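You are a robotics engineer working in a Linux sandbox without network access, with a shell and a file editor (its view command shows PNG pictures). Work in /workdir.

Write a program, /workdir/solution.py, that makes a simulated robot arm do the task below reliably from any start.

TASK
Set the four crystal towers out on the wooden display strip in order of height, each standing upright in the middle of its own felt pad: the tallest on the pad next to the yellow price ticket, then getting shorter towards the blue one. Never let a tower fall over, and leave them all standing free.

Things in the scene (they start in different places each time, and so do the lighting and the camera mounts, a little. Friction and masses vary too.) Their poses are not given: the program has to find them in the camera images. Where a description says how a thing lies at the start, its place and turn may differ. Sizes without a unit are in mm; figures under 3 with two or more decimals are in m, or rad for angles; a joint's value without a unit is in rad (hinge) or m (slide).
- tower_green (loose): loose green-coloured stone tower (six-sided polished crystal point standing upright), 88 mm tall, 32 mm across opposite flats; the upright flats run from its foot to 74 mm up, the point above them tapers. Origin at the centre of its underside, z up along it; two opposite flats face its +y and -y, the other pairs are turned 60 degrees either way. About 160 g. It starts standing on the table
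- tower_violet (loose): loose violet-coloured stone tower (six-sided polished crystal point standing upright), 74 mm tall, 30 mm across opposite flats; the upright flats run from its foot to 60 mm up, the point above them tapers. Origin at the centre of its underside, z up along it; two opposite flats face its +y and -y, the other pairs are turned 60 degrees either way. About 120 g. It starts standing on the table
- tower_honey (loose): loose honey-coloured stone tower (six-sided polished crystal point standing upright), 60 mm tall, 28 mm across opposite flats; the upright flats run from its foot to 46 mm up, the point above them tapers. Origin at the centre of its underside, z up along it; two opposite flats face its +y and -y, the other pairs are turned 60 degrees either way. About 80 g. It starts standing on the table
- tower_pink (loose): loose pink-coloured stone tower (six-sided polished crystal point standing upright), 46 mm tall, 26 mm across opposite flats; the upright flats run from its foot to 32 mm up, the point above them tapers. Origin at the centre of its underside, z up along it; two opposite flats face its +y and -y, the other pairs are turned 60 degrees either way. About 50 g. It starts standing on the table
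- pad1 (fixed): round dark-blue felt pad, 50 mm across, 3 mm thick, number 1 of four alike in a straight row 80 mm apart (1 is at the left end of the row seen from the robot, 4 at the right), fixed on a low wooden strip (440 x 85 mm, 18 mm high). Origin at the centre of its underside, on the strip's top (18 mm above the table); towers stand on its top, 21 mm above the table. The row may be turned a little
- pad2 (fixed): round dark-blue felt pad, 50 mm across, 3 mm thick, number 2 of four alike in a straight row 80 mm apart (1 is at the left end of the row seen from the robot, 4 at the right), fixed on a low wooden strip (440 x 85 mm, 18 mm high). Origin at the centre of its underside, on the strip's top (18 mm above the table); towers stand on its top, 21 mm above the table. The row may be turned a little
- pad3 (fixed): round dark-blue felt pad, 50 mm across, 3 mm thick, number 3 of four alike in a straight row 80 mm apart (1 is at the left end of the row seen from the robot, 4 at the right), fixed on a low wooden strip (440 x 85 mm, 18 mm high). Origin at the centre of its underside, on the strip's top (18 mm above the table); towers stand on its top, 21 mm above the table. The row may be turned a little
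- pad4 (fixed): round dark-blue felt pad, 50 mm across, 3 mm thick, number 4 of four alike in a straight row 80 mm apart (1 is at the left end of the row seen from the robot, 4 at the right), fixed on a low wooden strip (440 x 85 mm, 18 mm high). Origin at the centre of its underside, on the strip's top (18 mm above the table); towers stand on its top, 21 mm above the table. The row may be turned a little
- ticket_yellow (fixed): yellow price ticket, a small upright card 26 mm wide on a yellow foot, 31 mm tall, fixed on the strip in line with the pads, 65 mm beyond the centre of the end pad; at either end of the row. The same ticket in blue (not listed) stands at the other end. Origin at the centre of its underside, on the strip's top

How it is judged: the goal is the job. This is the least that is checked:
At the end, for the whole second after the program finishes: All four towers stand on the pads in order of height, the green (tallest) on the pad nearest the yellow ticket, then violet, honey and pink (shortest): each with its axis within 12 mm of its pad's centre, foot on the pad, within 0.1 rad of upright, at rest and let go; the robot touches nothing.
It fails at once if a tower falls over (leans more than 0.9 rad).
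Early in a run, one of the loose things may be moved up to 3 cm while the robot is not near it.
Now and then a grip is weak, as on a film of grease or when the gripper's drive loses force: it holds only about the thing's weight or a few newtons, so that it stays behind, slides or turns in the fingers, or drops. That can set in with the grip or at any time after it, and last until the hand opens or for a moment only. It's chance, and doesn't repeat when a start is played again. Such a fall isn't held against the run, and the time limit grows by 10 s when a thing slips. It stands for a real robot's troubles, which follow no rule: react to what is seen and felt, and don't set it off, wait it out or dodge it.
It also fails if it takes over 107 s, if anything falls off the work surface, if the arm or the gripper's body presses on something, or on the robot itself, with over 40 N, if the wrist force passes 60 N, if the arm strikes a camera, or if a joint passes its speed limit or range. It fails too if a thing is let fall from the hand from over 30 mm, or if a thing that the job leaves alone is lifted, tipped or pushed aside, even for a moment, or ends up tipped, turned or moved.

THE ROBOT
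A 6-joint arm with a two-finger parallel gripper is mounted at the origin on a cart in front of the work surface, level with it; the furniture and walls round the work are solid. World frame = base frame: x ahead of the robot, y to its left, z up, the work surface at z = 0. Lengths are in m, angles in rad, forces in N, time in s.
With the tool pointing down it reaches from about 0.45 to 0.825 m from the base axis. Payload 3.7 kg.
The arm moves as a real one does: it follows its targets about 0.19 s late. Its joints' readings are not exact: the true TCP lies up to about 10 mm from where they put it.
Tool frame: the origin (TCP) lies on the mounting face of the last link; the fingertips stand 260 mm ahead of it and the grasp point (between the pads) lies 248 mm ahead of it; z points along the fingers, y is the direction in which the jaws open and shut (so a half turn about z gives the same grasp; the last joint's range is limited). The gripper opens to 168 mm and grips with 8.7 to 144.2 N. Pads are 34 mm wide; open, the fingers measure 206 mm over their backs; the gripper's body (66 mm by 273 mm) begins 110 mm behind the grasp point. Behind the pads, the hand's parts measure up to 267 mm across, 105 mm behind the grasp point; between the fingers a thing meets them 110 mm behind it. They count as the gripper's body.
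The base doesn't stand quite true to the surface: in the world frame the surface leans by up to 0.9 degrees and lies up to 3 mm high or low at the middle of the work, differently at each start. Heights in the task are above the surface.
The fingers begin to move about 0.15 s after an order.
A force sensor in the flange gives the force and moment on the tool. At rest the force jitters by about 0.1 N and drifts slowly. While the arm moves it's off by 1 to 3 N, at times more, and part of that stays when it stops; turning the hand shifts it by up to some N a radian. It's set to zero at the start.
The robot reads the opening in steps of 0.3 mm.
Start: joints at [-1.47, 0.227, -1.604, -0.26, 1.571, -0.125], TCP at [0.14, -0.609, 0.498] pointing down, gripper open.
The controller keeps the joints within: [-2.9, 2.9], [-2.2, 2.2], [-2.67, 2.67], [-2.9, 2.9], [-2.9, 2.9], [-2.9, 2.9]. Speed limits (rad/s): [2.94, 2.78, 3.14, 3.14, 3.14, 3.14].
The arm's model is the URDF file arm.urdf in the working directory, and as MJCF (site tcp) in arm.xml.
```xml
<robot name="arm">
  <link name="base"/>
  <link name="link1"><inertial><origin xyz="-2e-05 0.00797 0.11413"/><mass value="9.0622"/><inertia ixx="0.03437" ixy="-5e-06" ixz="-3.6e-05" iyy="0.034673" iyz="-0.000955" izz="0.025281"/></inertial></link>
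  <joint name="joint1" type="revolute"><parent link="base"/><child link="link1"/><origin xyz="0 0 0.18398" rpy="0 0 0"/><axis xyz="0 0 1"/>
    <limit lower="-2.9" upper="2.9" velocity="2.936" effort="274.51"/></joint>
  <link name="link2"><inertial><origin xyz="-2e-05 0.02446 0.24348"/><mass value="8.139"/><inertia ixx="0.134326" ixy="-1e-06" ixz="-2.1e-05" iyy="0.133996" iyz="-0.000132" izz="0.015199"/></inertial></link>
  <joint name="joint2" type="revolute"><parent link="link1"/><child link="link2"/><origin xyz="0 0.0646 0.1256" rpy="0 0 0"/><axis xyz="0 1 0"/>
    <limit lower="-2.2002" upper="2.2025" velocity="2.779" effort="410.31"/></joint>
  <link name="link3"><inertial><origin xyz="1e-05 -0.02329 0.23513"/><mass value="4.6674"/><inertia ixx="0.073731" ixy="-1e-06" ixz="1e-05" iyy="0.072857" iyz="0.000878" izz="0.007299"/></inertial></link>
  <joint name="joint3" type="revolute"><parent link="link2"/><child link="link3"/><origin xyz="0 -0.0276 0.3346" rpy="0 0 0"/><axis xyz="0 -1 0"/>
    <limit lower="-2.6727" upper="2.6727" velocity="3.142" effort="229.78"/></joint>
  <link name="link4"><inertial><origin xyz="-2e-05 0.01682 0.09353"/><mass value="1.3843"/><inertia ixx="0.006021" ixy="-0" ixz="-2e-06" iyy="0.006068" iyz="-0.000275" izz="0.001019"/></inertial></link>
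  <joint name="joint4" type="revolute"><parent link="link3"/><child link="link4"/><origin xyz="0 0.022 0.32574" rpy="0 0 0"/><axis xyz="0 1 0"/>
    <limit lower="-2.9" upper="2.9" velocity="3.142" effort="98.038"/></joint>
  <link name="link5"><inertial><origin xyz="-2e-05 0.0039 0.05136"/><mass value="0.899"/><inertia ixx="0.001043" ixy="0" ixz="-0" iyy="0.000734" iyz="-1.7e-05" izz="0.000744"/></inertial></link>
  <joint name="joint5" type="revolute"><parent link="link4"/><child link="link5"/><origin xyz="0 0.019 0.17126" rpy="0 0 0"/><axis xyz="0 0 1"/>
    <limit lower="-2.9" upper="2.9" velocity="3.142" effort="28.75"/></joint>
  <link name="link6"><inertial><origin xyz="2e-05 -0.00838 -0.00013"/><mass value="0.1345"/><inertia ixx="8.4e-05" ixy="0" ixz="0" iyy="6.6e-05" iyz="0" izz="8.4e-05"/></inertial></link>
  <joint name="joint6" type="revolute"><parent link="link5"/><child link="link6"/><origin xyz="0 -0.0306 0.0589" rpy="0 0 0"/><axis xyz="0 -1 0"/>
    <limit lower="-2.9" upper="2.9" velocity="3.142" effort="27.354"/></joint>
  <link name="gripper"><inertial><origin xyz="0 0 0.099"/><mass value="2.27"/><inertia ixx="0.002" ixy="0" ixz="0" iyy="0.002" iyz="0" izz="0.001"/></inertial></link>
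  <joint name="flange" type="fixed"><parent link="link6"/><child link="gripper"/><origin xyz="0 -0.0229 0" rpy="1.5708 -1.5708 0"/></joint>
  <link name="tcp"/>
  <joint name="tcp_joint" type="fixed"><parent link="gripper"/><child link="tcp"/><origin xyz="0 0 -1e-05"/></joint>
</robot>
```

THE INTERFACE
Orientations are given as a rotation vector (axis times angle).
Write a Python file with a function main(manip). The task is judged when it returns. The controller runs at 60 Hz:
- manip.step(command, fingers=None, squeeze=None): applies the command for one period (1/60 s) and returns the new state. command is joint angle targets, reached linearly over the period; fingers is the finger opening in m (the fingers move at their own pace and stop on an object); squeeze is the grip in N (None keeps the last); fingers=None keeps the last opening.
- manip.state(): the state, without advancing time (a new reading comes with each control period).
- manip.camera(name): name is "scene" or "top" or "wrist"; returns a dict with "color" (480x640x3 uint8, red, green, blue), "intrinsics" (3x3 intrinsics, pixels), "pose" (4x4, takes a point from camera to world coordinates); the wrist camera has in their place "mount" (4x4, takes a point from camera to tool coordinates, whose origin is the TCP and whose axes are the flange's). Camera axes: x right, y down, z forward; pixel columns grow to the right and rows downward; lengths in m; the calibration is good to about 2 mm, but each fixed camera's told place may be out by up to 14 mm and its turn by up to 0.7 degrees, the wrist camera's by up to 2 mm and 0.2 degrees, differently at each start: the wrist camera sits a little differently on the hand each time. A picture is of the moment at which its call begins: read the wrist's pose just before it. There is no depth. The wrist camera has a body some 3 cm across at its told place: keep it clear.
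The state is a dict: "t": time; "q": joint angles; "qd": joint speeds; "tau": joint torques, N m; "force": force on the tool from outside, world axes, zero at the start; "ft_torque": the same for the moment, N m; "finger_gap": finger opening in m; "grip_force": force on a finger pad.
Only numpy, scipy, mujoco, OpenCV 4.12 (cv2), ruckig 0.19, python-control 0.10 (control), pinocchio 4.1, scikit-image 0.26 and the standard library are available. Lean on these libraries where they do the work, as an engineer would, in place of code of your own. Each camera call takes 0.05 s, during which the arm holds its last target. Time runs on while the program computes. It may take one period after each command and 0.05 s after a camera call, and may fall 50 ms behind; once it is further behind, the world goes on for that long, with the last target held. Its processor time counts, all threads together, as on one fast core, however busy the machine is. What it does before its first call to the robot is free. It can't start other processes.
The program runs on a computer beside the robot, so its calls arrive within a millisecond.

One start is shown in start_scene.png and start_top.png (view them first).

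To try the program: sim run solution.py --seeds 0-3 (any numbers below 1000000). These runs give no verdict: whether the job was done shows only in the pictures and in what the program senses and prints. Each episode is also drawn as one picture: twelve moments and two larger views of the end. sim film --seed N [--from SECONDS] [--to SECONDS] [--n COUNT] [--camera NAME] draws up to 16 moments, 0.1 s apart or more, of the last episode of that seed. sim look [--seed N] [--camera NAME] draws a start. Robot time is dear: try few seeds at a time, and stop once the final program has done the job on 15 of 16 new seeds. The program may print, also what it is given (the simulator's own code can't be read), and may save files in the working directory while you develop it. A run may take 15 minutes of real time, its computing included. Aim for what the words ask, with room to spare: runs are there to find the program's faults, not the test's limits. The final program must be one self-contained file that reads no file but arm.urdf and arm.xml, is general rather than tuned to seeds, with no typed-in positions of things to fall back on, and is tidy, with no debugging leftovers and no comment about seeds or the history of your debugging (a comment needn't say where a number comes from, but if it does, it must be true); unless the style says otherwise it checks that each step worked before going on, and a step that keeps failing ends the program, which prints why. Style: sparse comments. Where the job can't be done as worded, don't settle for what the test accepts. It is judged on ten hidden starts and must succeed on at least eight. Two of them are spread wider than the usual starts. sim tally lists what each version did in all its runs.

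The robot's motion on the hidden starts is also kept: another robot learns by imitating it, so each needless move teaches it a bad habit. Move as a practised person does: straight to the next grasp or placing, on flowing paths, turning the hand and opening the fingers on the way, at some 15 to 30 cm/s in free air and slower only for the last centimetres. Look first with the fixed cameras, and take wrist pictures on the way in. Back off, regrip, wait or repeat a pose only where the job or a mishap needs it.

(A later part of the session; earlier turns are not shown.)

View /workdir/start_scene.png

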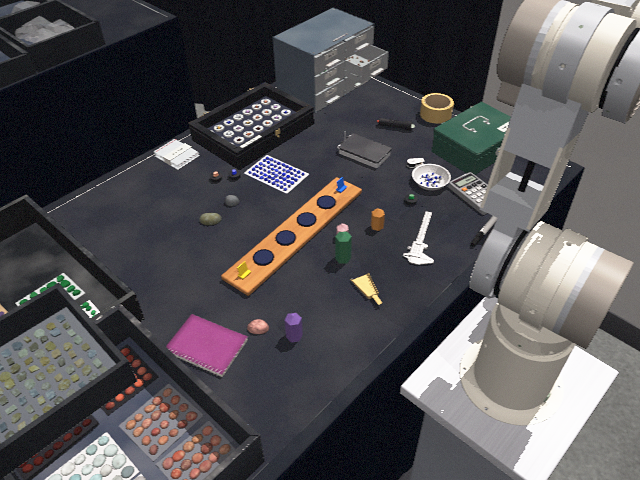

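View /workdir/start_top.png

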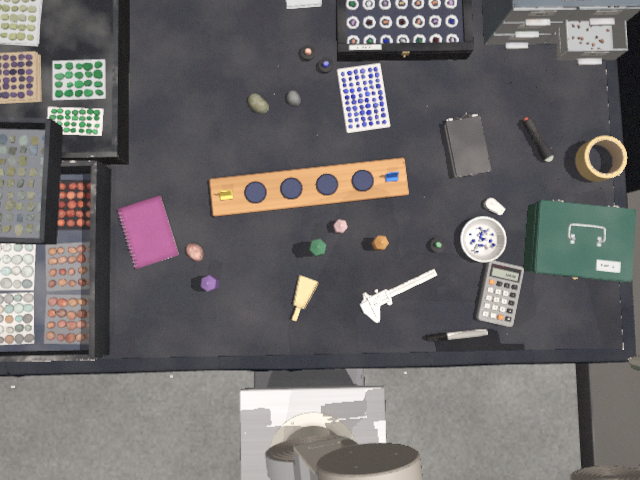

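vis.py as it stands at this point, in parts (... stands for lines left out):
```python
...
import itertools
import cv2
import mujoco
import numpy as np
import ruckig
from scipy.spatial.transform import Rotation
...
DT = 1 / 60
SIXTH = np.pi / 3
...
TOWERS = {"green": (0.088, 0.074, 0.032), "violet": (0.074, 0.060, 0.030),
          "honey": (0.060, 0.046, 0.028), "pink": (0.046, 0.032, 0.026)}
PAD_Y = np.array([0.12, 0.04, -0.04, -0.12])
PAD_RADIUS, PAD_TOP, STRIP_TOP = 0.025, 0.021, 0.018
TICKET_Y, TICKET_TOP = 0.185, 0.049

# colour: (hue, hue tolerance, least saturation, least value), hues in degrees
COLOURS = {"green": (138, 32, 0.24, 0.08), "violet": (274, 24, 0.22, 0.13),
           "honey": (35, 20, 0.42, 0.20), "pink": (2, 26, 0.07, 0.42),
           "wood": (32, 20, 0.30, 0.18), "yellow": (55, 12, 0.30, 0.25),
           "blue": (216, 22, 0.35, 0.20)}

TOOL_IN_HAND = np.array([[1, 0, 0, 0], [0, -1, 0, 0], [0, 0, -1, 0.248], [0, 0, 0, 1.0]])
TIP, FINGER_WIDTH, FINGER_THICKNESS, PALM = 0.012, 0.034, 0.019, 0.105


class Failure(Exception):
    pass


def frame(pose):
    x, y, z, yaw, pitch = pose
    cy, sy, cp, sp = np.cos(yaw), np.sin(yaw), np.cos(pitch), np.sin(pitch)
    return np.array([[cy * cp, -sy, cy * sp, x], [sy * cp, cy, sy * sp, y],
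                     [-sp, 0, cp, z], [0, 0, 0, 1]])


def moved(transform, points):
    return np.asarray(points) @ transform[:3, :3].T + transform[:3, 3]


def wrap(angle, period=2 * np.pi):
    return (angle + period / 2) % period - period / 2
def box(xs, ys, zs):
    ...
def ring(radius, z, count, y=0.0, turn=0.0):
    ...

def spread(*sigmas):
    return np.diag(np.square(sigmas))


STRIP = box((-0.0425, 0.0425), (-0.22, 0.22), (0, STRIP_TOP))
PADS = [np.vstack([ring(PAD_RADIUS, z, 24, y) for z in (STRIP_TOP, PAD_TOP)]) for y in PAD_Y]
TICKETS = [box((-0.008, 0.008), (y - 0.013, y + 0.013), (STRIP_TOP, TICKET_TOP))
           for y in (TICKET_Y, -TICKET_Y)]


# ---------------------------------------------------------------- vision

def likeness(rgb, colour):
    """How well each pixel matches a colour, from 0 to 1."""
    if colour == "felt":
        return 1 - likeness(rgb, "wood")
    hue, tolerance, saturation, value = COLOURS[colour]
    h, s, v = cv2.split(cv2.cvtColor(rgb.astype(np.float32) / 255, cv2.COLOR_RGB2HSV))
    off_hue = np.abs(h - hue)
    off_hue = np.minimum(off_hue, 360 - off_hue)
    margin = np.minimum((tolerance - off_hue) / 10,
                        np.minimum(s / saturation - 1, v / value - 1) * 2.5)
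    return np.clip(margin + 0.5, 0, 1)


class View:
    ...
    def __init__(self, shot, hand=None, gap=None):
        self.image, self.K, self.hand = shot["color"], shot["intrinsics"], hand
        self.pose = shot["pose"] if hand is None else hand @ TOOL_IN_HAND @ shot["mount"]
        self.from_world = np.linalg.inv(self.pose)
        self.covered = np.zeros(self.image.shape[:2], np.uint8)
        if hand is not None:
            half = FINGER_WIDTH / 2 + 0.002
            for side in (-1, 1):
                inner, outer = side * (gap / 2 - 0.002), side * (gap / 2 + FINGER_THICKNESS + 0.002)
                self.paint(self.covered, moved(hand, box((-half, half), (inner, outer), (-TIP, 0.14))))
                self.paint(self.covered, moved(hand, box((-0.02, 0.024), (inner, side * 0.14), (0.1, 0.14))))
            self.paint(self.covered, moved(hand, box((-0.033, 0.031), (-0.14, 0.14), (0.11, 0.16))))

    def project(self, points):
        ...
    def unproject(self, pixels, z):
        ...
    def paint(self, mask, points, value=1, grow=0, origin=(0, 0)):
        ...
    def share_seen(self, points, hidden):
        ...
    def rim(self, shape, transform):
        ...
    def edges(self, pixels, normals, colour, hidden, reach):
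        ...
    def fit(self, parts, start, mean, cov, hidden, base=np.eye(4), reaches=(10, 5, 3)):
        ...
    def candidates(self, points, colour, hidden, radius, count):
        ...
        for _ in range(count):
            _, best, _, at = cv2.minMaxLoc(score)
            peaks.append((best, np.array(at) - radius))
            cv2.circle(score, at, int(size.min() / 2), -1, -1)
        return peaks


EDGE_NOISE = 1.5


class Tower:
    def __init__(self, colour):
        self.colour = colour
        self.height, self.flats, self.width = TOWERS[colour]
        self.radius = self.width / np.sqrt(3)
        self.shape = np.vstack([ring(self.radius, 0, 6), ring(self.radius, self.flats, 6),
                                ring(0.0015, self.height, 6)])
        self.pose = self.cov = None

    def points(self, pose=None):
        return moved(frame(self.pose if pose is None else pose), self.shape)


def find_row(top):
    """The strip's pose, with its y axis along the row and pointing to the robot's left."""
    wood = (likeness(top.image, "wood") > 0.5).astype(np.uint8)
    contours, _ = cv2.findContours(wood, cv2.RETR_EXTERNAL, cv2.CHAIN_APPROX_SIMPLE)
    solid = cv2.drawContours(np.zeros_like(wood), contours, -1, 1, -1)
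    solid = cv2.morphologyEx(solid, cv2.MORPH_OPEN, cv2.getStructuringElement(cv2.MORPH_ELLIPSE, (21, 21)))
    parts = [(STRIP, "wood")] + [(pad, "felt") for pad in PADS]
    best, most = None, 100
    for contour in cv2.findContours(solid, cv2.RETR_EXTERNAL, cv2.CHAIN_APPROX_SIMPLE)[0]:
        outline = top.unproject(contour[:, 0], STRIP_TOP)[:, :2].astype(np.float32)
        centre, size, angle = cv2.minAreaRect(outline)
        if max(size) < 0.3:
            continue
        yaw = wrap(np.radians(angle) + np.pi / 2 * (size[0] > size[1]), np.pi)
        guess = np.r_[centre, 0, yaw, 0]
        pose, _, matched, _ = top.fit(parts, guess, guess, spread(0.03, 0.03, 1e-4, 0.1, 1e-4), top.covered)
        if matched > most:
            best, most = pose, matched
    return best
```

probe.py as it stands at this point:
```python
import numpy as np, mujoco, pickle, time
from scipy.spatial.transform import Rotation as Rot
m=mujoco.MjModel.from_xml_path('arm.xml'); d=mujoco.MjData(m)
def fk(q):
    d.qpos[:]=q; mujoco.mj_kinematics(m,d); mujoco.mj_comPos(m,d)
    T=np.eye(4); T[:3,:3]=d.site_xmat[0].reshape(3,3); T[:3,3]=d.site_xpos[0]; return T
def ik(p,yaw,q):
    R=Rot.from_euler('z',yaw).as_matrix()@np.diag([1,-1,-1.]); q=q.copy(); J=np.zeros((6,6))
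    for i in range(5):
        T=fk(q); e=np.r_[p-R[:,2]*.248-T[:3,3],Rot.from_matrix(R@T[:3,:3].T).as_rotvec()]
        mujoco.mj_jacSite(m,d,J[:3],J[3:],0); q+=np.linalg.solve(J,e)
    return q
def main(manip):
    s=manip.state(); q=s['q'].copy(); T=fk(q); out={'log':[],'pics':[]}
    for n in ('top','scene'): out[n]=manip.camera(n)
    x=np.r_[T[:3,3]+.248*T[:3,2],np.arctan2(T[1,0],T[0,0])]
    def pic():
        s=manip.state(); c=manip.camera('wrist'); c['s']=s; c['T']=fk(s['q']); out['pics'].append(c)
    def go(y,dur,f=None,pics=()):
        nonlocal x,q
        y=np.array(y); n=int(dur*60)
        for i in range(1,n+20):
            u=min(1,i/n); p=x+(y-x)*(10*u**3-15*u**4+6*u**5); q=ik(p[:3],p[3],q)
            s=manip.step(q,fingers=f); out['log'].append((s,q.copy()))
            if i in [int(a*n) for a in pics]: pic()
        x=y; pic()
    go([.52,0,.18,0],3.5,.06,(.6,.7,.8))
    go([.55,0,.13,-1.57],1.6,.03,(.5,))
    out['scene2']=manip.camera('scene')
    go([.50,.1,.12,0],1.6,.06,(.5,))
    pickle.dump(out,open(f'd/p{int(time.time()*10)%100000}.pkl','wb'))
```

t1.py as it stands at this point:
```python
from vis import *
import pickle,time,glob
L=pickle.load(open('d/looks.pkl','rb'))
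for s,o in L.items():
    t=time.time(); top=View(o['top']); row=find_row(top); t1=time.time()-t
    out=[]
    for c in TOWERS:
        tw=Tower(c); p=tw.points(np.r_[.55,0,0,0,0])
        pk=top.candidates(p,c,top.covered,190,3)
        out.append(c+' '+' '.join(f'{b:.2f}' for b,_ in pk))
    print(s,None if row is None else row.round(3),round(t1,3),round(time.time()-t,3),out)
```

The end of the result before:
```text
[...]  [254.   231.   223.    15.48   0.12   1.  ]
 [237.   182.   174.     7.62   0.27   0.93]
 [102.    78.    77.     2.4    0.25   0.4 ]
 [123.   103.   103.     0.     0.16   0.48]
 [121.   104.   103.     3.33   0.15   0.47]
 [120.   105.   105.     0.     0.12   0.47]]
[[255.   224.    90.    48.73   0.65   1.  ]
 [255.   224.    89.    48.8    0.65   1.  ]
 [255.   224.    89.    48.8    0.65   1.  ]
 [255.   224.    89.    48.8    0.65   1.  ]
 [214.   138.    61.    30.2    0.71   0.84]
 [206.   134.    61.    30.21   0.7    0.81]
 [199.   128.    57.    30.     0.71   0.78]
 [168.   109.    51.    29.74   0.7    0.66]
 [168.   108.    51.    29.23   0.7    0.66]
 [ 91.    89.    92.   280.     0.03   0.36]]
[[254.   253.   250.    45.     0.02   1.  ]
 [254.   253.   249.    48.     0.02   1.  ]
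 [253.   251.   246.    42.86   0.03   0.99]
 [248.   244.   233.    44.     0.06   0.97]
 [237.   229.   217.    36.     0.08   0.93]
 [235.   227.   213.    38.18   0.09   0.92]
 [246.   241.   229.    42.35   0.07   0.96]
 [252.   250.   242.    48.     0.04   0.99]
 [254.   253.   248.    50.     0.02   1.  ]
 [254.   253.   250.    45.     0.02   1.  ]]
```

```bash
cd /workdir; python - <<'E'
s=open('vis.py').read()
s=s[:s.index('EDGE_NOISE = 1.5')]
s=s.replace('''COLOURS = {"green": (138, 32, 0.24, 0.08), "violet": (274, 24, 0.22, 0.13),
           "honey": (35, 20, 0.42, 0.20), "pink": (2, 26, 0.07, 0.42),
           "wood": (32, 20, 0.30, 0.18), "yellow": (55, 12, 0.30, 0.25),
           "blue": (216, 22, 0.35, 0.20)}
''','''COLOURS = {"green": (130, 42, 0.16, 0.08), "violet": (279, 29, 0.19, 0.13),
           "honey": (38, 22, 0.37, 0.20), "pink": (2, 26, 0.07, 0.52),
           "wood": (34, 24, 0.27, 0.18), "blue": (216, 22, 0.35, 0.20)}
EDGE_NOISE = 1.5  # pixels
''')
s=s.replace('''    return np.clip(margin + 0.5, 0, 1)
''','''    if colour == "pink":  # its lit facets bleach to white
        margin = np.maximum(margin, np.minimum((v - 0.98) * 25, 0.2))
    return np.clip(margin + 0.5, 0, 1)
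''')
s=s.replace('''TIP, FINGER_WIDTH, FINGER_THICKNESS, PALM = 0.012, 0.034, 0.019, 0.105

''','''TIP, FINGER_WIDTH, FINGER_THICKNESS = 0.012, 0.034, 0.019
JAW_PLAY = 0.010  # between each open jaw and the tower
SQUEEZE = 20.0
LAG = 12  # control periods by which the arm trails its targets
CRUISE, CLIMB, CREEP = 0.28, 0.20, 0.018  # m/s
NEAREST, FARTHEST = 0.42, 0.85  # from the base axis
TRIES = 4

UP = np.array([0, 0, 1.0, 0, 0])

''')
s=s.replace('''class Failure(Exception):
    pass
''','''class Failure(Exception):
    """The job cannot go on."""


class Mishap(Exception):
    """A step went wrong and can be tried again."""
''')
s=s.replace('''def moved(''','''def pose_of(transform):
    r = transform[:3, :3]
    return np.r_[transform[:3, 3], np.arctan2(-r[0, 1], r[1, 1]), np.arctan2(-r[2, 0], r[2, 2])]


def moved(''')
s=s.replace('''TICKETS = [''','''ROW_PARTS = [(STRIP, "wood")] + [(pad, "felt") for pad in PADS]
TICKETS = [''')
s=s.replace("box((-0.033, 0.031), (-0.14, 0.14), (0.11, 0.16))","box((-0.033, 0.0295), (-0.14, 0.14), (0.11, 0.16))")
s=s.replace("(0.1, 0.14))))","(0.1, 0.14))))").replace("box((-0.02, 0.024), (inner","box((-0.02, 0.031), (inner")
s+='''class Tower:
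    """A tower, with its origin on its axis at the height where it is grasped."""

    def __init__(self, colour):
        self.colour = colour
        self.height, flats, self.width = TOWERS[colour]
        self.radius = self.width / np.sqrt(3)
        self.below = 0.65 * flats
        self.above = self.height - self.below
        self.opening = self.width + 2 * JAW_PLAY
        self.shape = np.vstack([ring(self.radius, -self.below, 6), ring(self.radius, flats - self.below, 6),
                                ring(0.0015, self.above, 6)])
        self.parts = [(self.shape, colour)]
        self.pose = self.pad = None
        self.cov = None  # set once the wrist camera has seen it
        self.done = False
        self.mishaps = 0

    def points(self, pose=None):
        return moved(frame(self.pose if pose is None else pose), self.shape)

    def search(self, view, pose, hidden, radius, count=1):
        """Places, within a pixel radius of a pose, that look like this tower: (score, pose)."""
        centre = view.project([pose[:3]])
        return [(score, np.r_[view.unproject(centre + shift, pose[2])[0], pose[3:]])
                for score, shift in view.candidates(self.points(pose), self.colour, hidden, radius, count)]

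    def fit_any_turn(self, view, guess, cov, hidden, reaches):
        fits = [view.fit(self.parts, guess + (0, 0, 0, turn, 0), guess, cov, hidden, reaches=reaches)
                for turn in (0, SIXTH / 2)]
        return max(fits, key=lambda fit: fit[2])


def find_row(top):
    """The strip's pose, with its y axis along the row and pointing to the robot's left."""
    wood = (likeness(top.image, "wood") > 0.5).astype(np.uint8)
    contours, _ = cv2.findContours(wood, cv2.RETR_EXTERNAL, cv2.CHAIN_APPROX_SIMPLE)
    solid = cv2.drawContours(np.zeros_like(wood), contours, -1, 1, -1)
    solid = cv2.morphologyEx(solid, cv2.MORPH_OPEN, cv2.getStructuringElement(cv2.MORPH_ELLIPSE, (21, 21)))
    best, most = None, 100
    for contour in cv2.findContours(solid, cv2.RETR_EXTERNAL, cv2.CHAIN_APPROX_SIMPLE)[0]:
        outline = top.unproject(contour[:, 0], STRIP_TOP)[:, :2].astype(np.float32)
        centre, size, angle = cv2.minAreaRect(outline)
        if max(size) < 0.3:
            continue
        yaw = wrap(np.radians(angle) + np.pi / 2 * (size[0] > size[1]), np.pi)
        guess = np.r_[centre, 0, yaw, 0]
        pose, _, matched, _ = top.fit(ROW_PARTS, guess, guess, spread(0.03, 0.03, 1e-4, 0.1, 1e-4), top.covered)
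        if matched > most:
            best, most = pose, matched
    if best is None:
        raise Mishap("the strip was not found")
    return best


def yellow_is_left(top, row):
    """Tell the tickets apart by how much bluer one is than the other."""
    blueness = []
    for ticket in TICKETS:
        mask = top.paint(np.zeros_like(top.covered), moved(frame(row), ticket))
        red, _, blue = top.image[mask > 0].mean(axis=0)
        blueness.append((blue - red) / (blue + red))
    if abs(blueness[0] - blueness[1]) < 0.1:
        raise Mishap("the tickets could not be told apart")
    return blueness[0] < blueness[1]


def find_tower(tower, top, scene, row):
    """The tower's pose from above, with the side view to rule out look-alikes of another shape."""
    middle = np.r_[0.8 * row[:2], tower.below, 0, 0]
    best, highest = None, 0.45
    for _, guess in tower.search(top, middle, top.covered, 230, count=5):
        if not NEAREST - 0.07 < np.hypot(*guess[:2]) < FARTHEST:
            continue
        from_above, guess = tower.search(top, guess, top.covered, 4)[0]
        from_side = tower.search(scene, guess, scene.covered, 22)[0][0]
        pose, _, matched, visible = tower.fit_any_turn(
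            top, guess, spread(0.01, 0.01, 1e-4, 3, 1e-4), top.covered, (3, 2, 2, 2))
        score = 0.45 * from_above + 0.25 * from_side + 0.3 * matched / max(visible, 1)
        if score > highest:
            best, highest = pose, score
    if best is None:
        raise Mishap(f"the {tower.colour} tower was not found")
    return best


def find_clutter(top, towers):
    """Points on the table where something other than a tower stands out from the cloth."""
    image = cv2.blur(top.image, (2, 2)).astype(np.int16)
    cloth = cv2.medianBlur(cv2.resize(top.image, (80, 60), interpolation=cv2.INTER_AREA), 21)
    excess = (image - cv2.resize(cloth, image.shape[1::-1])).max(axis=2)
    mask = cv2.morphologyEx((excess > 38).astype(np.uint8), cv2.MORPH_OPEN, np.ones((2, 2), np.uint8))
    for tower in towers:
        top.paint(mask, tower.points(), value=0, grow=3)
    rows, columns = np.nonzero(mask[::2, ::2])
    return top.unproject(2 * np.c_[columns, rows], 0.015)


# ---------------------------------------------------------------- motion

def profile(distance, speed, periods=0):
    """Progress from 0 to 1 of a jerk-limited move, one value for each control period."""
    distance = max(distance, 1e-4)
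    move = ruckig.InputParameter(1)
    move.current_position, move.target_position = [0.0], [distance]
    move.max_velocity, move.max_acceleration, move.max_jerk = [speed], [0.9], [6.0]
    trajectory = ruckig.Trajectory(1)
    ruckig.Ruckig(1).calculate(move, trajectory)
    count = max(int(np.ceil(trajectory.duration / DT)), periods)
    times = np.arange(1, count + 1) / count * trajectory.duration
    return np.array([trajectory.at_time(t)[0][0] for t in times]) / distance


def stroke(change, speed=CRUISE, periods=0):
    """A straight move by a change of pose, as offsets for each control period."""
    distance = max(np.linalg.norm(change[:3]), 0.18 * abs(change[3]), 0.35 * abs(change[4]))
    return np.outer(profile(distance, speed, periods), change)


class Arm:
    """Follows a plan of hand poses. Moves are added onto the plan, so overlapping ones blend."""

    def __init__(self, manip):
        self.model = mujoco.MjModel.from_xml_path("arm.xml")
        self.data = mujoco.MjData(self.model)
        self.manip = manip
        self.state = manip.state()
        self.q = np.array(self.state["q"])
        self.target = pose_of(self.hand())
        self.plan = np.empty((0, 5))
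        self.fingers = None

    def tool(self, q):
        self.data.qpos[:] = q
        mujoco.mj_kinematics(self.model, self.data)
        site = self.data.site("tcp")
        return np.block([[site.xmat.reshape(3, 3), site.xpos[:, None]], [np.eye(4)[3]]])

    def hand(self):
        return self.tool(self.state["q"]) @ np.linalg.inv(TOOL_IN_HAND)

    def solve(self, pose, q, iterations=2):
        goal, jac = frame(pose) @ TOOL_IN_HAND, np.zeros((6, 6))
        for _ in range(iterations):
            tool = self.tool(q)
            turn = Rotation.from_matrix(goal[:3, :3] @ tool[:3, :3].T).as_rotvec()
            mujoco.mj_comPos(self.model, self.data)
            mujoco.mj_jacSite(self.model, self.data, jac[:3], jac[3:], self.model.site("tcp").id)
            error = np.r_[goal[:3, 3] - tool[:3, 3], turn]
            q = q + jac.T @ np.linalg.solve(jac @ jac.T + 1e-5 * np.eye(6), error)
        return q

    @property
    def gap(self):
        return self.state["finger_gap"]

    @property
    def end(self):
        return (self.plan[-1] if len(self.plan) else self.target).copy()

    def planned(self, count):
        """The next poses of the plan, holding the last one."""
        return np.vstack([self.plan, np.tile(self.end, (count, 1))])[:count]

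    def add(self, offsets, delay=0):
        self.plan = self.planned(max(len(self.plan), delay + len(offsets)))
        self.plan[delay:delay + len(offsets)] += offsets
        self.plan[delay + len(offsets):] += offsets[-1]

    def brake(self):
        velocity = self.planned(1)[0] - self.target
        self.plan = self.target + np.outer(np.cumsum(np.linspace(1, 0, 10)), velocity)

    def step(self):
        if len(self.plan):
            self.target, self.plan = self.plan[0], self.plan[1:]
        q = self.solve(self.target, self.q)
        if np.any(np.abs(q) > self.model.jnt_range[:, 1] - 0.01) or np.abs(q - self.q).max() > 2.6 * DT:
            raise Failure("the path leaves the arm's reach")
        self.q = q
        self.state = self.manip.step(q, fingers=self.fingers, squeeze=SQUEEZE)

    def picture(self):
        self.state = self.manip.state()
        return View(self.manip.camera("wrist"), self.hand(), self.gap)


# ---------------------------------------------------------------- the job

class Job:
    def __init__(self, manip):
        self.towers = [Tower(colour) for colour in TOWERS]
        self.manip = manip
        self.arm = Arm(manip)
        self.row = self.row_cov = self.clutter = None
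        self.held = None
        self.grip = None  # the held tower's pose in the hand
        self.jaw_centre = 0.0  # where the wrist camera sees the middle of the jaws

    # ---- looking

    def survey(self):
        for attempt in range(TRIES):
            top, scene = View(self.manip.camera("top")), View(self.manip.camera("scene"))
            try:
                self.row = find_row(top)
                pads = PAD_Y if yellow_is_left(top, self.row) else PAD_Y[::-1]
                for tower, pad in zip(self.towers, pads):
                    tower.pose, tower.pad = find_tower(tower, top, scene, self.row), pad
                self.clutter = find_clutter(top, self.towers)
                return
            except Mishap as mishap:
                reason = mishap
        raise Failure(reason)

    def seat(self, tower):
        """Where the tower's origin belongs."""
        return moved(frame(self.row), [0, tower.pad, PAD_TOP + tower.below])

    def hidden(self, view, subject=None):
        """The mask of whatever may cover a tower, or else the row, or be taken for it."""
        mask = np.zeros_like(view.covered)
        if subject and subject.colour == "honey":
            view.paint(mask, moved(frame(self.row), STRIP), grow=2)
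            for pad in PADS:
                view.paint(mask, moved(frame(self.row), pad), value=0)
        eye = view.pose[:2, 3]
        for tower in self.towers:
            if tower is subject or (subject and subject is self.held):
                continue
            if (not subject or tower is self.held
                    or np.linalg.norm(tower.pose[:2] - eye) < np.linalg.norm(subject.pose[:2] - eye)):
                view.paint(mask, tower.points(), grow=3)
        return mask | view.covered

    def track_row(self, view):
        if self.row_cov is None:
            cov, reaches, least = spread(0.02, 0.02, 0.01, 0.02, 1e-4), (40, 20, 8, 3), 80
        else:
            cov, reaches, least = self.row_cov + spread(0.003, 0.003, 0.001, 0.004, 0), (10, 5, 3), 35
        row, cov, matched, visible = view.fit(ROW_PARTS, self.row, self.row, cov, self.hidden(view), reaches=reaches)
        if matched < max(least, 0.55 * visible):
            return
        # What only the fixed cameras have placed shares their error with the row.
        shift = frame(row) @ np.linalg.inv(frame(self.row))
        self.clutter = moved(shift, self.clutter)
        for tower in self.towers:
            if tower.cov is None:
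                tower.pose = pose_of(shift @ frame(tower.pose))
        self.row, self.row_cov = row, cov

    def track_tower(self, view, tower):
        """Update a standing tower from a wrist picture, and say whether it was seen."""
        hidden = self.hidden(view, tower)
        if view.share_seen(tower.points(), hidden) < 0.25:
            return False
        if tower.cov is not None:
            cov = tower.cov + spread(0.002, 0.002, 0.001, 0.05, 0)
            pose, cov, matched, visible = view.fit(tower.parts, tower.pose, tower.pose, cov, hidden, reaches=(8, 4, 3))
            if matched >= max(14, 0.75 * visible):
                tower.pose, tower.cov = pose, cov
                return True
        radius = int(0.055 * view.K[0, 0] / (view.pose[2, 3] - tower.pose[2]))
        guess = tower.search(view, tower.pose, hidden, radius)[0][1]
        depth = 0.008 if self.row_cov is None else 0.004
        pose, cov, matched, visible = tower.fit_any_turn(
            view, guess, spread(0.02, 0.02, depth, 3, 1e-4), hidden, (10, 5, 3))
        if matched >= max(22, 0.75 * visible):
            tower.pose, tower.cov = pose, cov
            return True
        return False

    def track_grip(self, view):
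        """Update the held tower's pose in the hand, and say whether it was seen there."""
        tower = self.held
        tower.pose = pose_of(view.hand @ frame(self.grip))
        grip, _, matched, visible = view.fit(
            tower.parts, self.grip, self.grip, spread(0.001, 0.002, 0.01, 0.05, 0.1),
            self.hidden(view, tower), base=view.hand, reaches=(14, 7, 3))
        seen = matched >= max(10, 0.7 * visible)
        if seen:
            self.grip = grip
            tower.pose = pose_of(view.hand @ frame(grip))
        return seen

    def look(self):
        """Take a wrist picture, update everything in it, and return the towers seen."""
        view = self.arm.picture()
        seen = [self.held] if self.held and self.track_grip(view) else []
        self.track_row(view)
        return seen + [t for t in self.towers if t is not self.held and self.track_tower(view, t)]

    # ---- planning

    def room(self, tower, pose):
        """The least distance from the open fingers, at a hand pose, to anything beside them."""
        tips = pose[2] - TIP - self.row[2] - 0.008
        things = [moved(frame(t.pose), ring(t.radius, 0, 18)) for t in self.towers if t is not tower]
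        if tips < TICKET_TOP:
            things += [moved(frame(self.row), ticket) for ticket in TICKETS]
        if tips < STRIP_TOP + 0.002:
            things.append(self.clutter)
        local = np.abs(moved(np.linalg.inv(frame(pose)), np.vstack(things))[:, :2])
        outside = local - (FINGER_WIDTH / 2, tower.opening / 2 + FINGER_THICKNESS)
        return np.min(np.linalg.norm(np.maximum(outside, 0), axis=1) + np.minimum(outside.max(axis=1), 0))

    def best_yaw(self, tower, place, yaws, now):
        """The hand pose that leaves the fingers room with the least turning."""
        bearing = np.arctan2(place[1], place[0])

        def cost(pose):
            cramped = max(0, 0.018 - self.room(tower, pose))
            return 250 * cramped + 0.5 * abs(pose[3] - now) + 0.6 * abs(pose[3] - bearing / 2)

        return min((np.r_[place, yaw, 0] for yaw in yaws if abs(yaw - bearing) < 1.9), key=cost)

    def grasp_pose(self, tower, now, keep=False):
        """Where to grasp a tower by its flats; with keep, the nearest such yaw unless it is cramped."""
        nearest = now + wrap(tower.pose[3] - now, SIXTH)
        pose = np.r_[tower.pose[:3], nearest, 0]
        if not keep or self.room(tower, pose) < 0.006:
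            pose = self.best_yaw(tower, tower.pose[:3], nearest + SIXTH * np.arange(-4, 5), now)
        pose[:3] = moved(frame(pose), [0, -self.jaw_centre, 0])
        return pose

    def place_pose(self, place, yaw):
        """The hand pose that stands the held tower upright with its origin at a place."""
        pose = np.r_[place, yaw, -self.grip[4]]
        pose[:3] = moved(frame(pose), -self.grip[:3])
        return pose

    def floor(self, path):
        """The lowest safe height of the hand at each pose of a path."""
        hang = self.held.below - self.grip[2] if self.held else TIP
        lowest = np.full(len(path), self.row[2] + PAD_TOP + hang + 0.018)
        things = [(t.pose[:2], t.pose[2] + t.above) for t in self.towers if t is not self.held]
        things += [(moved(frame(self.row), [0, y, 0])[:2], self.row[2] + TICKET_TOP) for y in (TICKET_Y, -TICKET_Y)]
        for centre, top in things:
            distance = np.linalg.norm(path[:, :2] - centre, axis=1)
            lowest = np.maximum(lowest, (distance < 0.076) * (top + TIP + 0.008))
            lowest = np.maximum(lowest, (distance < 0.056) * (top + hang + 0.008))
        return lowest

    @staticmethod
    def astray(path, pose):
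        """Which poses of a path are not straight above or below a given one."""
        return np.linalg.norm((path - pose) * (1, 1, 0, 0.05, 0.05), axis=1) > 0.002

    def cross(self, goal, least_height):
        """Plan the way to above a goal, moving off as soon as the hand is high enough."""
        start = self.arm.end
        across = stroke((goal - start) * (1 - UP))
        progress = np.linalg.norm(across, axis=1) / max(np.linalg.norm(across[-1]), 1e-9)
        radii = np.linalg.norm((start + across)[:, :2], axis=1)
        k = np.argmin(radii)
        shortfall = min(NEAREST + 0.03, radii[0], radii[-1]) - radii[k]
        if shortfall > 0:  # bow the path round the robot's base
            bow = progress * (1 - progress)
            across[:, :2] += np.outer(bow / max(bow[k], 0.12), (start + across[k])[:2] * shortfall / radii[k])
        path = start + across
        floor = self.floor(path)
        rise = max(floor.max() + 0.018, least_height) - start[2]
        if rise > 0:
            self.arm.add(stroke(rise * UP, CLIMB))
        elif rise < -0.03:
            across[:, 2] = rise * progress
        heights = self.arm.planned(len(path) + len(self.arm.plan))[:, 2]
        floor = np.where(self.astray(path, start), floor, -1)
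        delay = next(d for d in itertools.count() if np.all(heights[d:d + len(path)] >= floor))
        self.arm.add(across, delay)

    def aim(self, goal):
        """Bend the rest of the plan so that it ends above a goal."""
        change = (goal - self.arm.end) * (1 - UP)
        self.arm.add(stroke(change, periods=len(self.arm.plan)))

    def descend(self, height):
        """Plan the way down, beginning as early as the things below allow."""
        end = self.arm.end
        down = stroke((height - end[2]) * UP, CLIMB)
        path = self.arm.planned(len(self.arm.plan) + len(down))
        room = np.where(self.astray(path, end), np.maximum(path[:, 2] - self.floor(path), 0), 1)
        drop = np.r_[-down[:, 2], np.full(len(path), -down[-1, 2])]
        delay = next(d for d in itertools.count() if np.all(drop[:len(path) - d] <= room[d:]))
        self.arm.add(down, delay)

    # ---- acting

    def step(self):
        self.arm.step()
        if self.held and self.arm.gap < self.held.width - 0.004:
            raise Mishap("it slipped out of the fingers")

    def run_until(self, periods_left):
        while len(self.arm.plan) > periods_left:
            self.step()

    def wait_for(self, condition, seconds):
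        for _ in range(int(seconds / DT)):
            if condition():
                return True
            self.step()
        return condition()

    def reach(self, tower):
        """Bring the open fingers round a tower, refining its pose on the way in."""
        arm = self.arm
        arm.fingers = tower.opening
        goal = self.grasp_pose(tower, arm.end[3] if self.row_cov is not None else 0)
        self.cross(goal, tower.pose[2] + tower.above + TIP + 0.045)
        for periods_left in (60, 36, 12):
            if len(arm.plan) > periods_left + 10 or periods_left == 12:
                self.run_until(periods_left)
                seen = tower in self.look()
                goal = self.grasp_pose(tower, goal[3], keep=True)
                self.aim(goal)
        if not seen:
            self.run_until(0)
            if tower not in self.look():
                raise Mishap("it is not where it was expected")
            goal = self.grasp_pose(tower, goal[3], keep=True)
            self.aim(goal)
        self.descend(goal[2])
        self.wait_for(lambda: arm.target[2] < goal[2] + tower.above + TIP + 0.012, 3)
        if tower in self.look():
            change = self.grasp_pose(tower, goal[3], keep=True) - arm.end
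            if np.linalg.norm(change[:2]) > 0.008 or abs(change[3]) > 0.3:
                raise Mishap("it moved as the hand came down")
            arm.add(stroke(change, periods=len(arm.plan) - 8))
        self.run_until(0)

    def grasp(self, tower):
        arm = self.arm
        self.wait_for(lambda: False, 0.06)
        arm.fingers = 0.0
        self.wait_for(lambda: arm.state["grip_force"] > 0.4 * SQUEEZE and arm.gap < tower.width + 0.002, 1.0)
        if not tower.width - 0.003 < arm.gap < 2 * tower.radius + 0.002:
            raise Mishap(f"the fingers closed to {arm.gap * 1000:.0f} mm")
        self.held = tower
        self.grip = pose_of(np.linalg.inv(arm.hand()) @ frame(tower.pose)) * (1, 0, 1, 0, 0)
        self.grip[1] = self.jaw_centre

    def carry(self, tower):
        arm = self.arm
        start, first = arm.end, self.grip.copy()
        yaws = start[3] + np.linspace(-1.6, 1.6, 17)
        yaw = self.best_yaw(tower, self.seat(tower), yaws, start[3])[3]
        goal = self.place_pose(self.seat(tower), yaw)
        self.cross(goal, 0)
        self.wait_for(lambda: arm.hand()[2, 3] > start[2] + 0.008, 1)
        self.look()
        self.jaw_centre = self.grip[1]
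        for periods_left in (45, 20):
            if len(arm.plan) > periods_left + 12 or periods_left == 20:
                self.run_until(periods_left)
                self.look()
                goal = self.place_pose(self.seat(tower), yaw)
                self.aim(goal)
        self.set_down(goal)

    def set_down(self, goal):
        """Lower the held tower until its foot is felt to touch, and let go."""
        arm, tower = self.arm, self.held
        self.descend(goal[2] + 0.007)
        creep = stroke(-0.016 * UP, CREEP)
        arm.add(creep, max(0, len(arm.plan) - 8))
        forces = []
        while len(arm.plan) or arm.hand()[2, 3] > arm.target[2] + 0.001:
            self.step()
            forces.append(arm.state["force"][2])
            if (arm.hand()[2, 3] < goal[2] + 0.008 and len(forces) > 12
                    and np.mean(forces[-2:]) - np.median(forces[-12:-3]) > 2.5):
                break
        hand = arm.hand()
        arm.plan = np.linspace(arm.target, arm.target + (hand[2, 3] - arm.target[2]) * UP, 5)[1:]
        tower.pose = pose_of(hand @ frame(self.grip)) * (1, 1, 1, 1, 0)
        tower.cov = spread(0.002, 0.002, 0.002, 0.1, 1e-4)
        self.held = None
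        arm.fingers = tower.opening
        if not self.wait_for(lambda: arm.gap > tower.width + 0.005, 1.5):
            raise Failure("the fingers do not open")

    def withdraw(self, tower):
        """Rise off a tower that was let go, and check that it stands in the middle of its pad."""
        arm = self.arm
        arm.add(stroke((tower.above + TIP + 0.03) * UP, CLIMB))
        self.wait_for(lambda: arm.target[2] > tower.pose[2] + 0.6 * (tower.above + TIP), 1)
        if tower not in self.look():
            self.run_until(0)
            if tower not in self.look():
                raise Mishap("it is not seen standing on its pad")
        miss = np.linalg.norm(tower.pose[:2] - self.seat(tower)[:2])
        if miss > 0.007:
            raise Mishap(f"it stands {miss * 1000:.0f} mm off the middle of its pad")
        tower.done = True
        print(f"{tower.colour} tower placed, seen {miss * 1000:.1f} mm from the middle of its pad")

    def recover(self, tower):
        raise Failure("no recovery")

    def run(self):
        self.survey()
        while waiting := [t for t in self.towers if not t.done]:
            tower = next((t for t in waiting if self.room(t, self.grasp_pose(t, 0)) > 0.004), waiting[0])
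            try:
                self.reach(tower)
                self.grasp(tower)
                self.carry(tower)
                self.withdraw(tower)
            except Mishap as mishap:
                print(f"{tower.colour} tower: {mishap}")
                tower.mishaps += 1
                if tower.mishaps >= TRIES:
                    raise Failure(f"the {tower.colour} tower keeps going wrong") from mishap
                self.recover(tower)
        self.run_until(0)
        self.wait_for(lambda: False, 0.3)


def main(manip):
    try:
        Job(manip).run()
    except Failure as failure:
        print(f"stopped: {failure}")
'''
open('solution.py','w').write(s)
E
cat > mkdev.py <<'E'
s=open('solution.py').read().replace('def main(manip):','def real_main(manip):')
s+='''
import pickle,time
np.set_printoptions(suppress=True,linewidth=200,precision=1)
REC={'log':[],'pics':[],'ev':[]}
class Rec:
    def __init__(s,m): s.m=m; s.t=0
    def state(s): return s.m.state()
    def step(s,q,fingers=None,squeeze=None):
        st=s.m.step(q,fingers=fingers,squeeze=squeeze); s.t=st['t']; REC['log'].append((st,np.array(q),fingers)); return st
    def camera(s,n):
        st=s.m.state(); c=s.m.camera(n); REC['pics'].append((n,st,c)); return c
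def trace(name):
    f=getattr(Job,name)
    def g(self,*a,**k):
        REC['ev'].append((self.manip.t,name,getattr(a[0],'colour','') if a else ''))
        return f(self,*a,**k)
    setattr(Job,name,g)
for n in ('reach','grasp','carry','set_down','withdraw','recover'): trace(n)
_look=Job.look
def look(self):
    t=time.process_time(); r=_look(self)
    REC['ev'].append((self.manip.t,'look',dict(i=len(REC['pics'])-1,seen=[x.colour for x in r],row=self.row.copy(),hand=pose_of(self.arm.hand()),poses={x.colour:x.pose.copy() for x in self.towers},held=self.held and self.held.colour,grip=self.grip.copy() if self.held else None,cpu=time.process_time()-t)))
    return r
Job.look=look
def main(manip):
    try: real_main(Rec(manip))
    finally:
        n=f'd/r{int(time.time()*10)%1000000}.pkl'; pickle.dump(REC,open(n,'wb')); print(n)
'''
open('dev.py','w').write(s)
E
cat > t4.py <<'E'
from solution import *
import pickle,time
L=pickle.load(open('d/looks.pkl','rb')); ims=[]
for s,o in L.items():
    t=time.time(); top,sc=View(o['top']),View(o['scene']); row=find_row(top); yl=yellow_is_left(top,row)
    T=[Tower(c) for c in TOWERS]
    for x in T: x.pose=find_tower(x,top,sc,row)
    cl=find_clutter(top,T); dt=time.time()-t
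    im=top.image.copy()
    for u in top.project(cl).round().astype(int): im[min(u[1],479),min(u[0],639)]=(255,0,0)
    for x in T:
        u=top.project([x.pose[:3]])[0].round().astype(int); cv2.putText(im,x.colour[0],(u[0]+8,u[1]),0,.5,(255,255,255))
    cv2.putText(im,'L' if yl else 'R',(140,130),0,.7,(0,255,255)); ims.append(im[110:330,130:490,::-1]); print(s,round(dt,2),end='; ')
cv2.imwrite('m.png',np.vstack([np.hstack(ims[i:i+5]) for i in range(0,30,5)]))
E
python t4.py
```

View /workdir/m.png

```text
10 0.14; 11 0.13; 12 0.12; 13 0.11; 14 0.15; 15 0.12; 16 0.12; 17 0.15; 18 0.12; 19 0.15; 20 0.11; 21 0.14; 22 0.14; 23 0.14; 24 0.14; 25 0.15; 26 0.12; 27 0.13; 28 0.12; 29 0.13; 30 0.16; 31 0.12; 32 0.14; 33 0.13; 34 0.13; 35 0.14; 36 0.13; 37 0.12; 38 0.16; 39 0.13;
```

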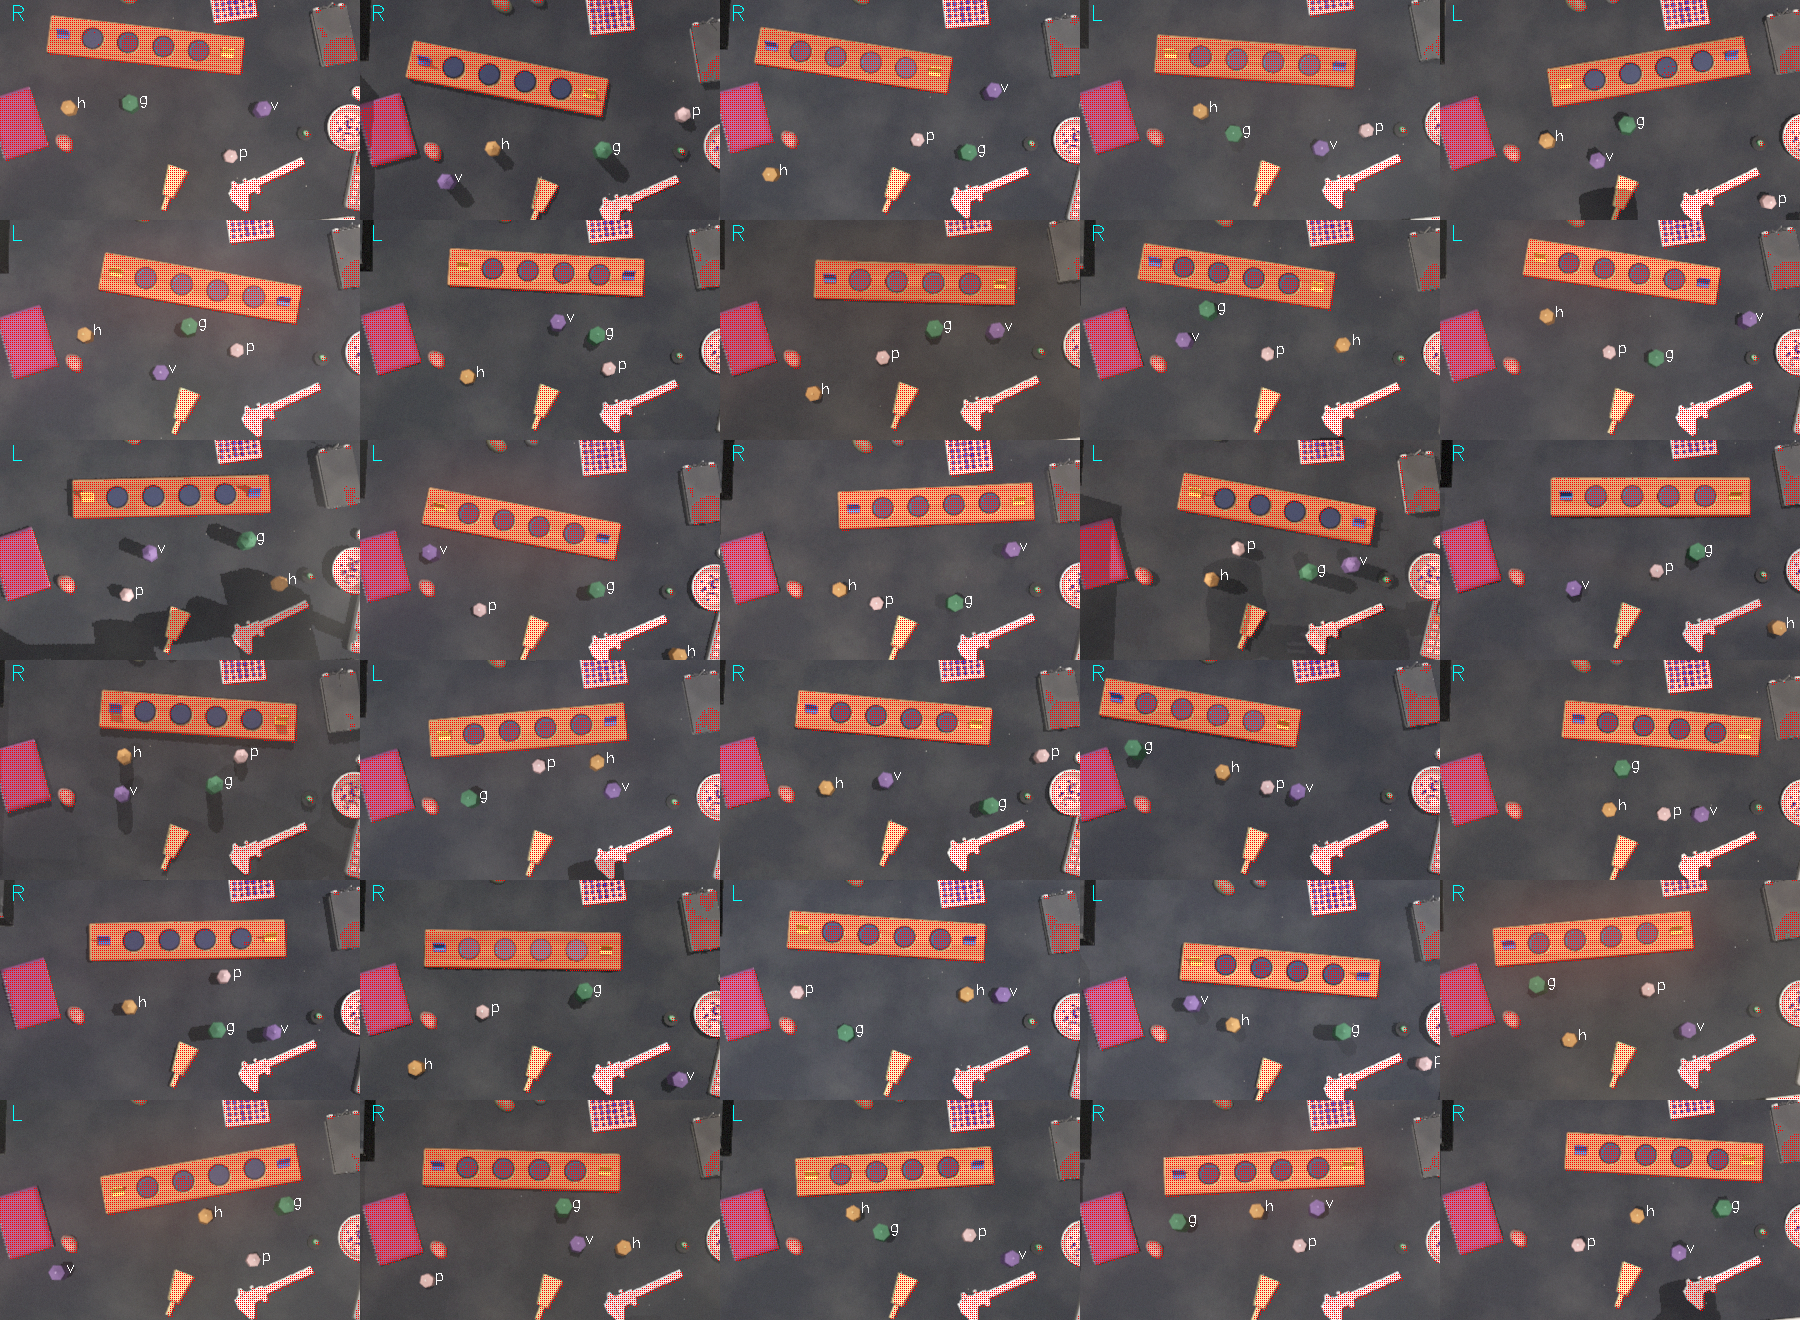

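```bash
cd /workdir; cat > an.py <<'E'
import sys,pickle,glob,os
from solution import *
import matplotlib; matplotlib.use('Agg'); import matplotlib.pyplot as plt
np.set_printoptions(suppress=True,linewidth=220,precision=1)
f=sys.argv[1] if len(sys.argv)>1 and sys.argv[1]!='-' else max(glob.glob('d/r*.pkl'),key=os.path.getmtime)
t0,t1=(float(sys.argv[2]),float(sys.argv[3])) if len(sys.argv)>2 else (0,999)
R=pickle.load(open(f,'rb'))
class M:
    def state(s): return R['log'][0][0]
A=Arm(M()); ims=[]; cur=''
for t,n,d in R['ev']:
    if n!='look': cur=d if isinstance(d,str) and d else cur
    if not t0<=t<=t1: continue
    if n!='look': print(f'{t:.2f} {n} {d}'); continue
    print(f"   {t:.2f} cpu{d['cpu']*1e3:.0f} seen {''.join(c[0] for c in d['seen']):4} hand{d['hand'][:4]*1e3} row{d['row'][:4]*1e3} {cur}{d['poses'][cur]*1e3}", '' if d['grip'] is None else f"grip{d['grip']*1e3}")
    _,st,c=R['pics'][d['i']]; v=View(c,A.tool(st['q'])@np.linalg.inv(TOOL_IN_HAND),st['finger_gap']); im=v.image.copy(); im[v.covered>0]=im[v.covered>0]*.7
    def draw(p,col): cv2.polylines(im,[cv2.convexHull(np.round(v.project(p)*16).astype(np.int32))],True,col,1,shift=4)
    for sh,_ in ROW_PARTS: draw(moved(frame(d['row']),sh),(255,255,255))
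    for c_,p in d['poses'].items(): draw(Tower(c_).points(p),(0,255,255) if c_ in d['seen'] else (255,0,0))
    cv2.putText(im,f'{t:.2f}',(80,130),0,.7,(255,255,255),2); ims.append(im[100:400,70:470,::-1])
while len(ims)%5: ims.append(ims[0]*0)
if ims: cv2.imwrite('m.png',np.vstack([np.hstack(ims[i:i+5]) for i in range(0,min(len(ims),35),5)]))
L=[l for l in R['log'] if t0<=l[0]['t']<=t1]; t=np.array([l[0]['t'] for l in L]); H=np.array([pose_of(A.tool(l[0]['q'])@np.linalg.inv(TOOL_IN_HAND)) for l in L])
fig,ax=plt.subplots(5,1,figsize=(18,12),sharex=True)
ax[0].plot(t,H[:,2]); ax[0].set_ylabel('z'); ax[1].plot(t[1:],np.linalg.norm(np.diff(H[:,:3],axis=0),axis=1)/np.diff(t)); ax[1].set_ylabel('v')
ax[2].plot(t,H[:,3:]); ax[3].plot(t,[l[0]['force'] for l in L]); ax[4].plot(t,[l[0]['finger_gap']*1e3 for l in L]); ax[4].plot(t,[l[0]['grip_force'] for l in L]); ax[4].set_ylim(0,60)
for a in ax: a.grid()
plt.tight_layout(); plt.savefig('p.png',dpi=90)
E
python mkdev.py; sim run dev.py --seeds 1; python an.py
```

```text
seed 1: ran (5.28 s, 0.07 s of it while the program computed)
  peaks (forces smoothed over 0.04 s; joint_speed as a share of its limit): {'wrist_N': 2.75, 'joint_speed': 0.24}
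  printed:
    green tower: it moved as the hand came down
    stopped: no recovery
    d/r147200.pkl
seed 1 drawn, picture: /workdir/pics/film_4_1.png
1 run
0.00 reach green
   2.57 cpu23 seen p    hand[ 413.5 -115.   179.8 -614.2] row[601.7  82.5  -0.  177.9] green[ 396.8  170.1   48.1 -263.8    0. ] 
   3.02 cpu25 seen vhp  hand[ 418.6    1.1  166.  -467.2] row[601.7  82.5  -0.  177.9] green[ 396.8  170.1   48.1 -263.8    0. ] 
   3.47 cpu24 seen gvh  hand[ 406.3  120.6  151.6 -321.2] row[601.7  82.5  -0.  177.9] green[ 399.1  151.8   38.  -236.5    0. ] 
   3.93 cpu28 seen gvh  hand[ 400.6  160.3  133.4 -249.5] row[601.7  82.5  -0.  177.9] green[ 390.8  132.3   39.7 -264.7    0. ] 
3.93 recover green
```

View /workdir/m.png

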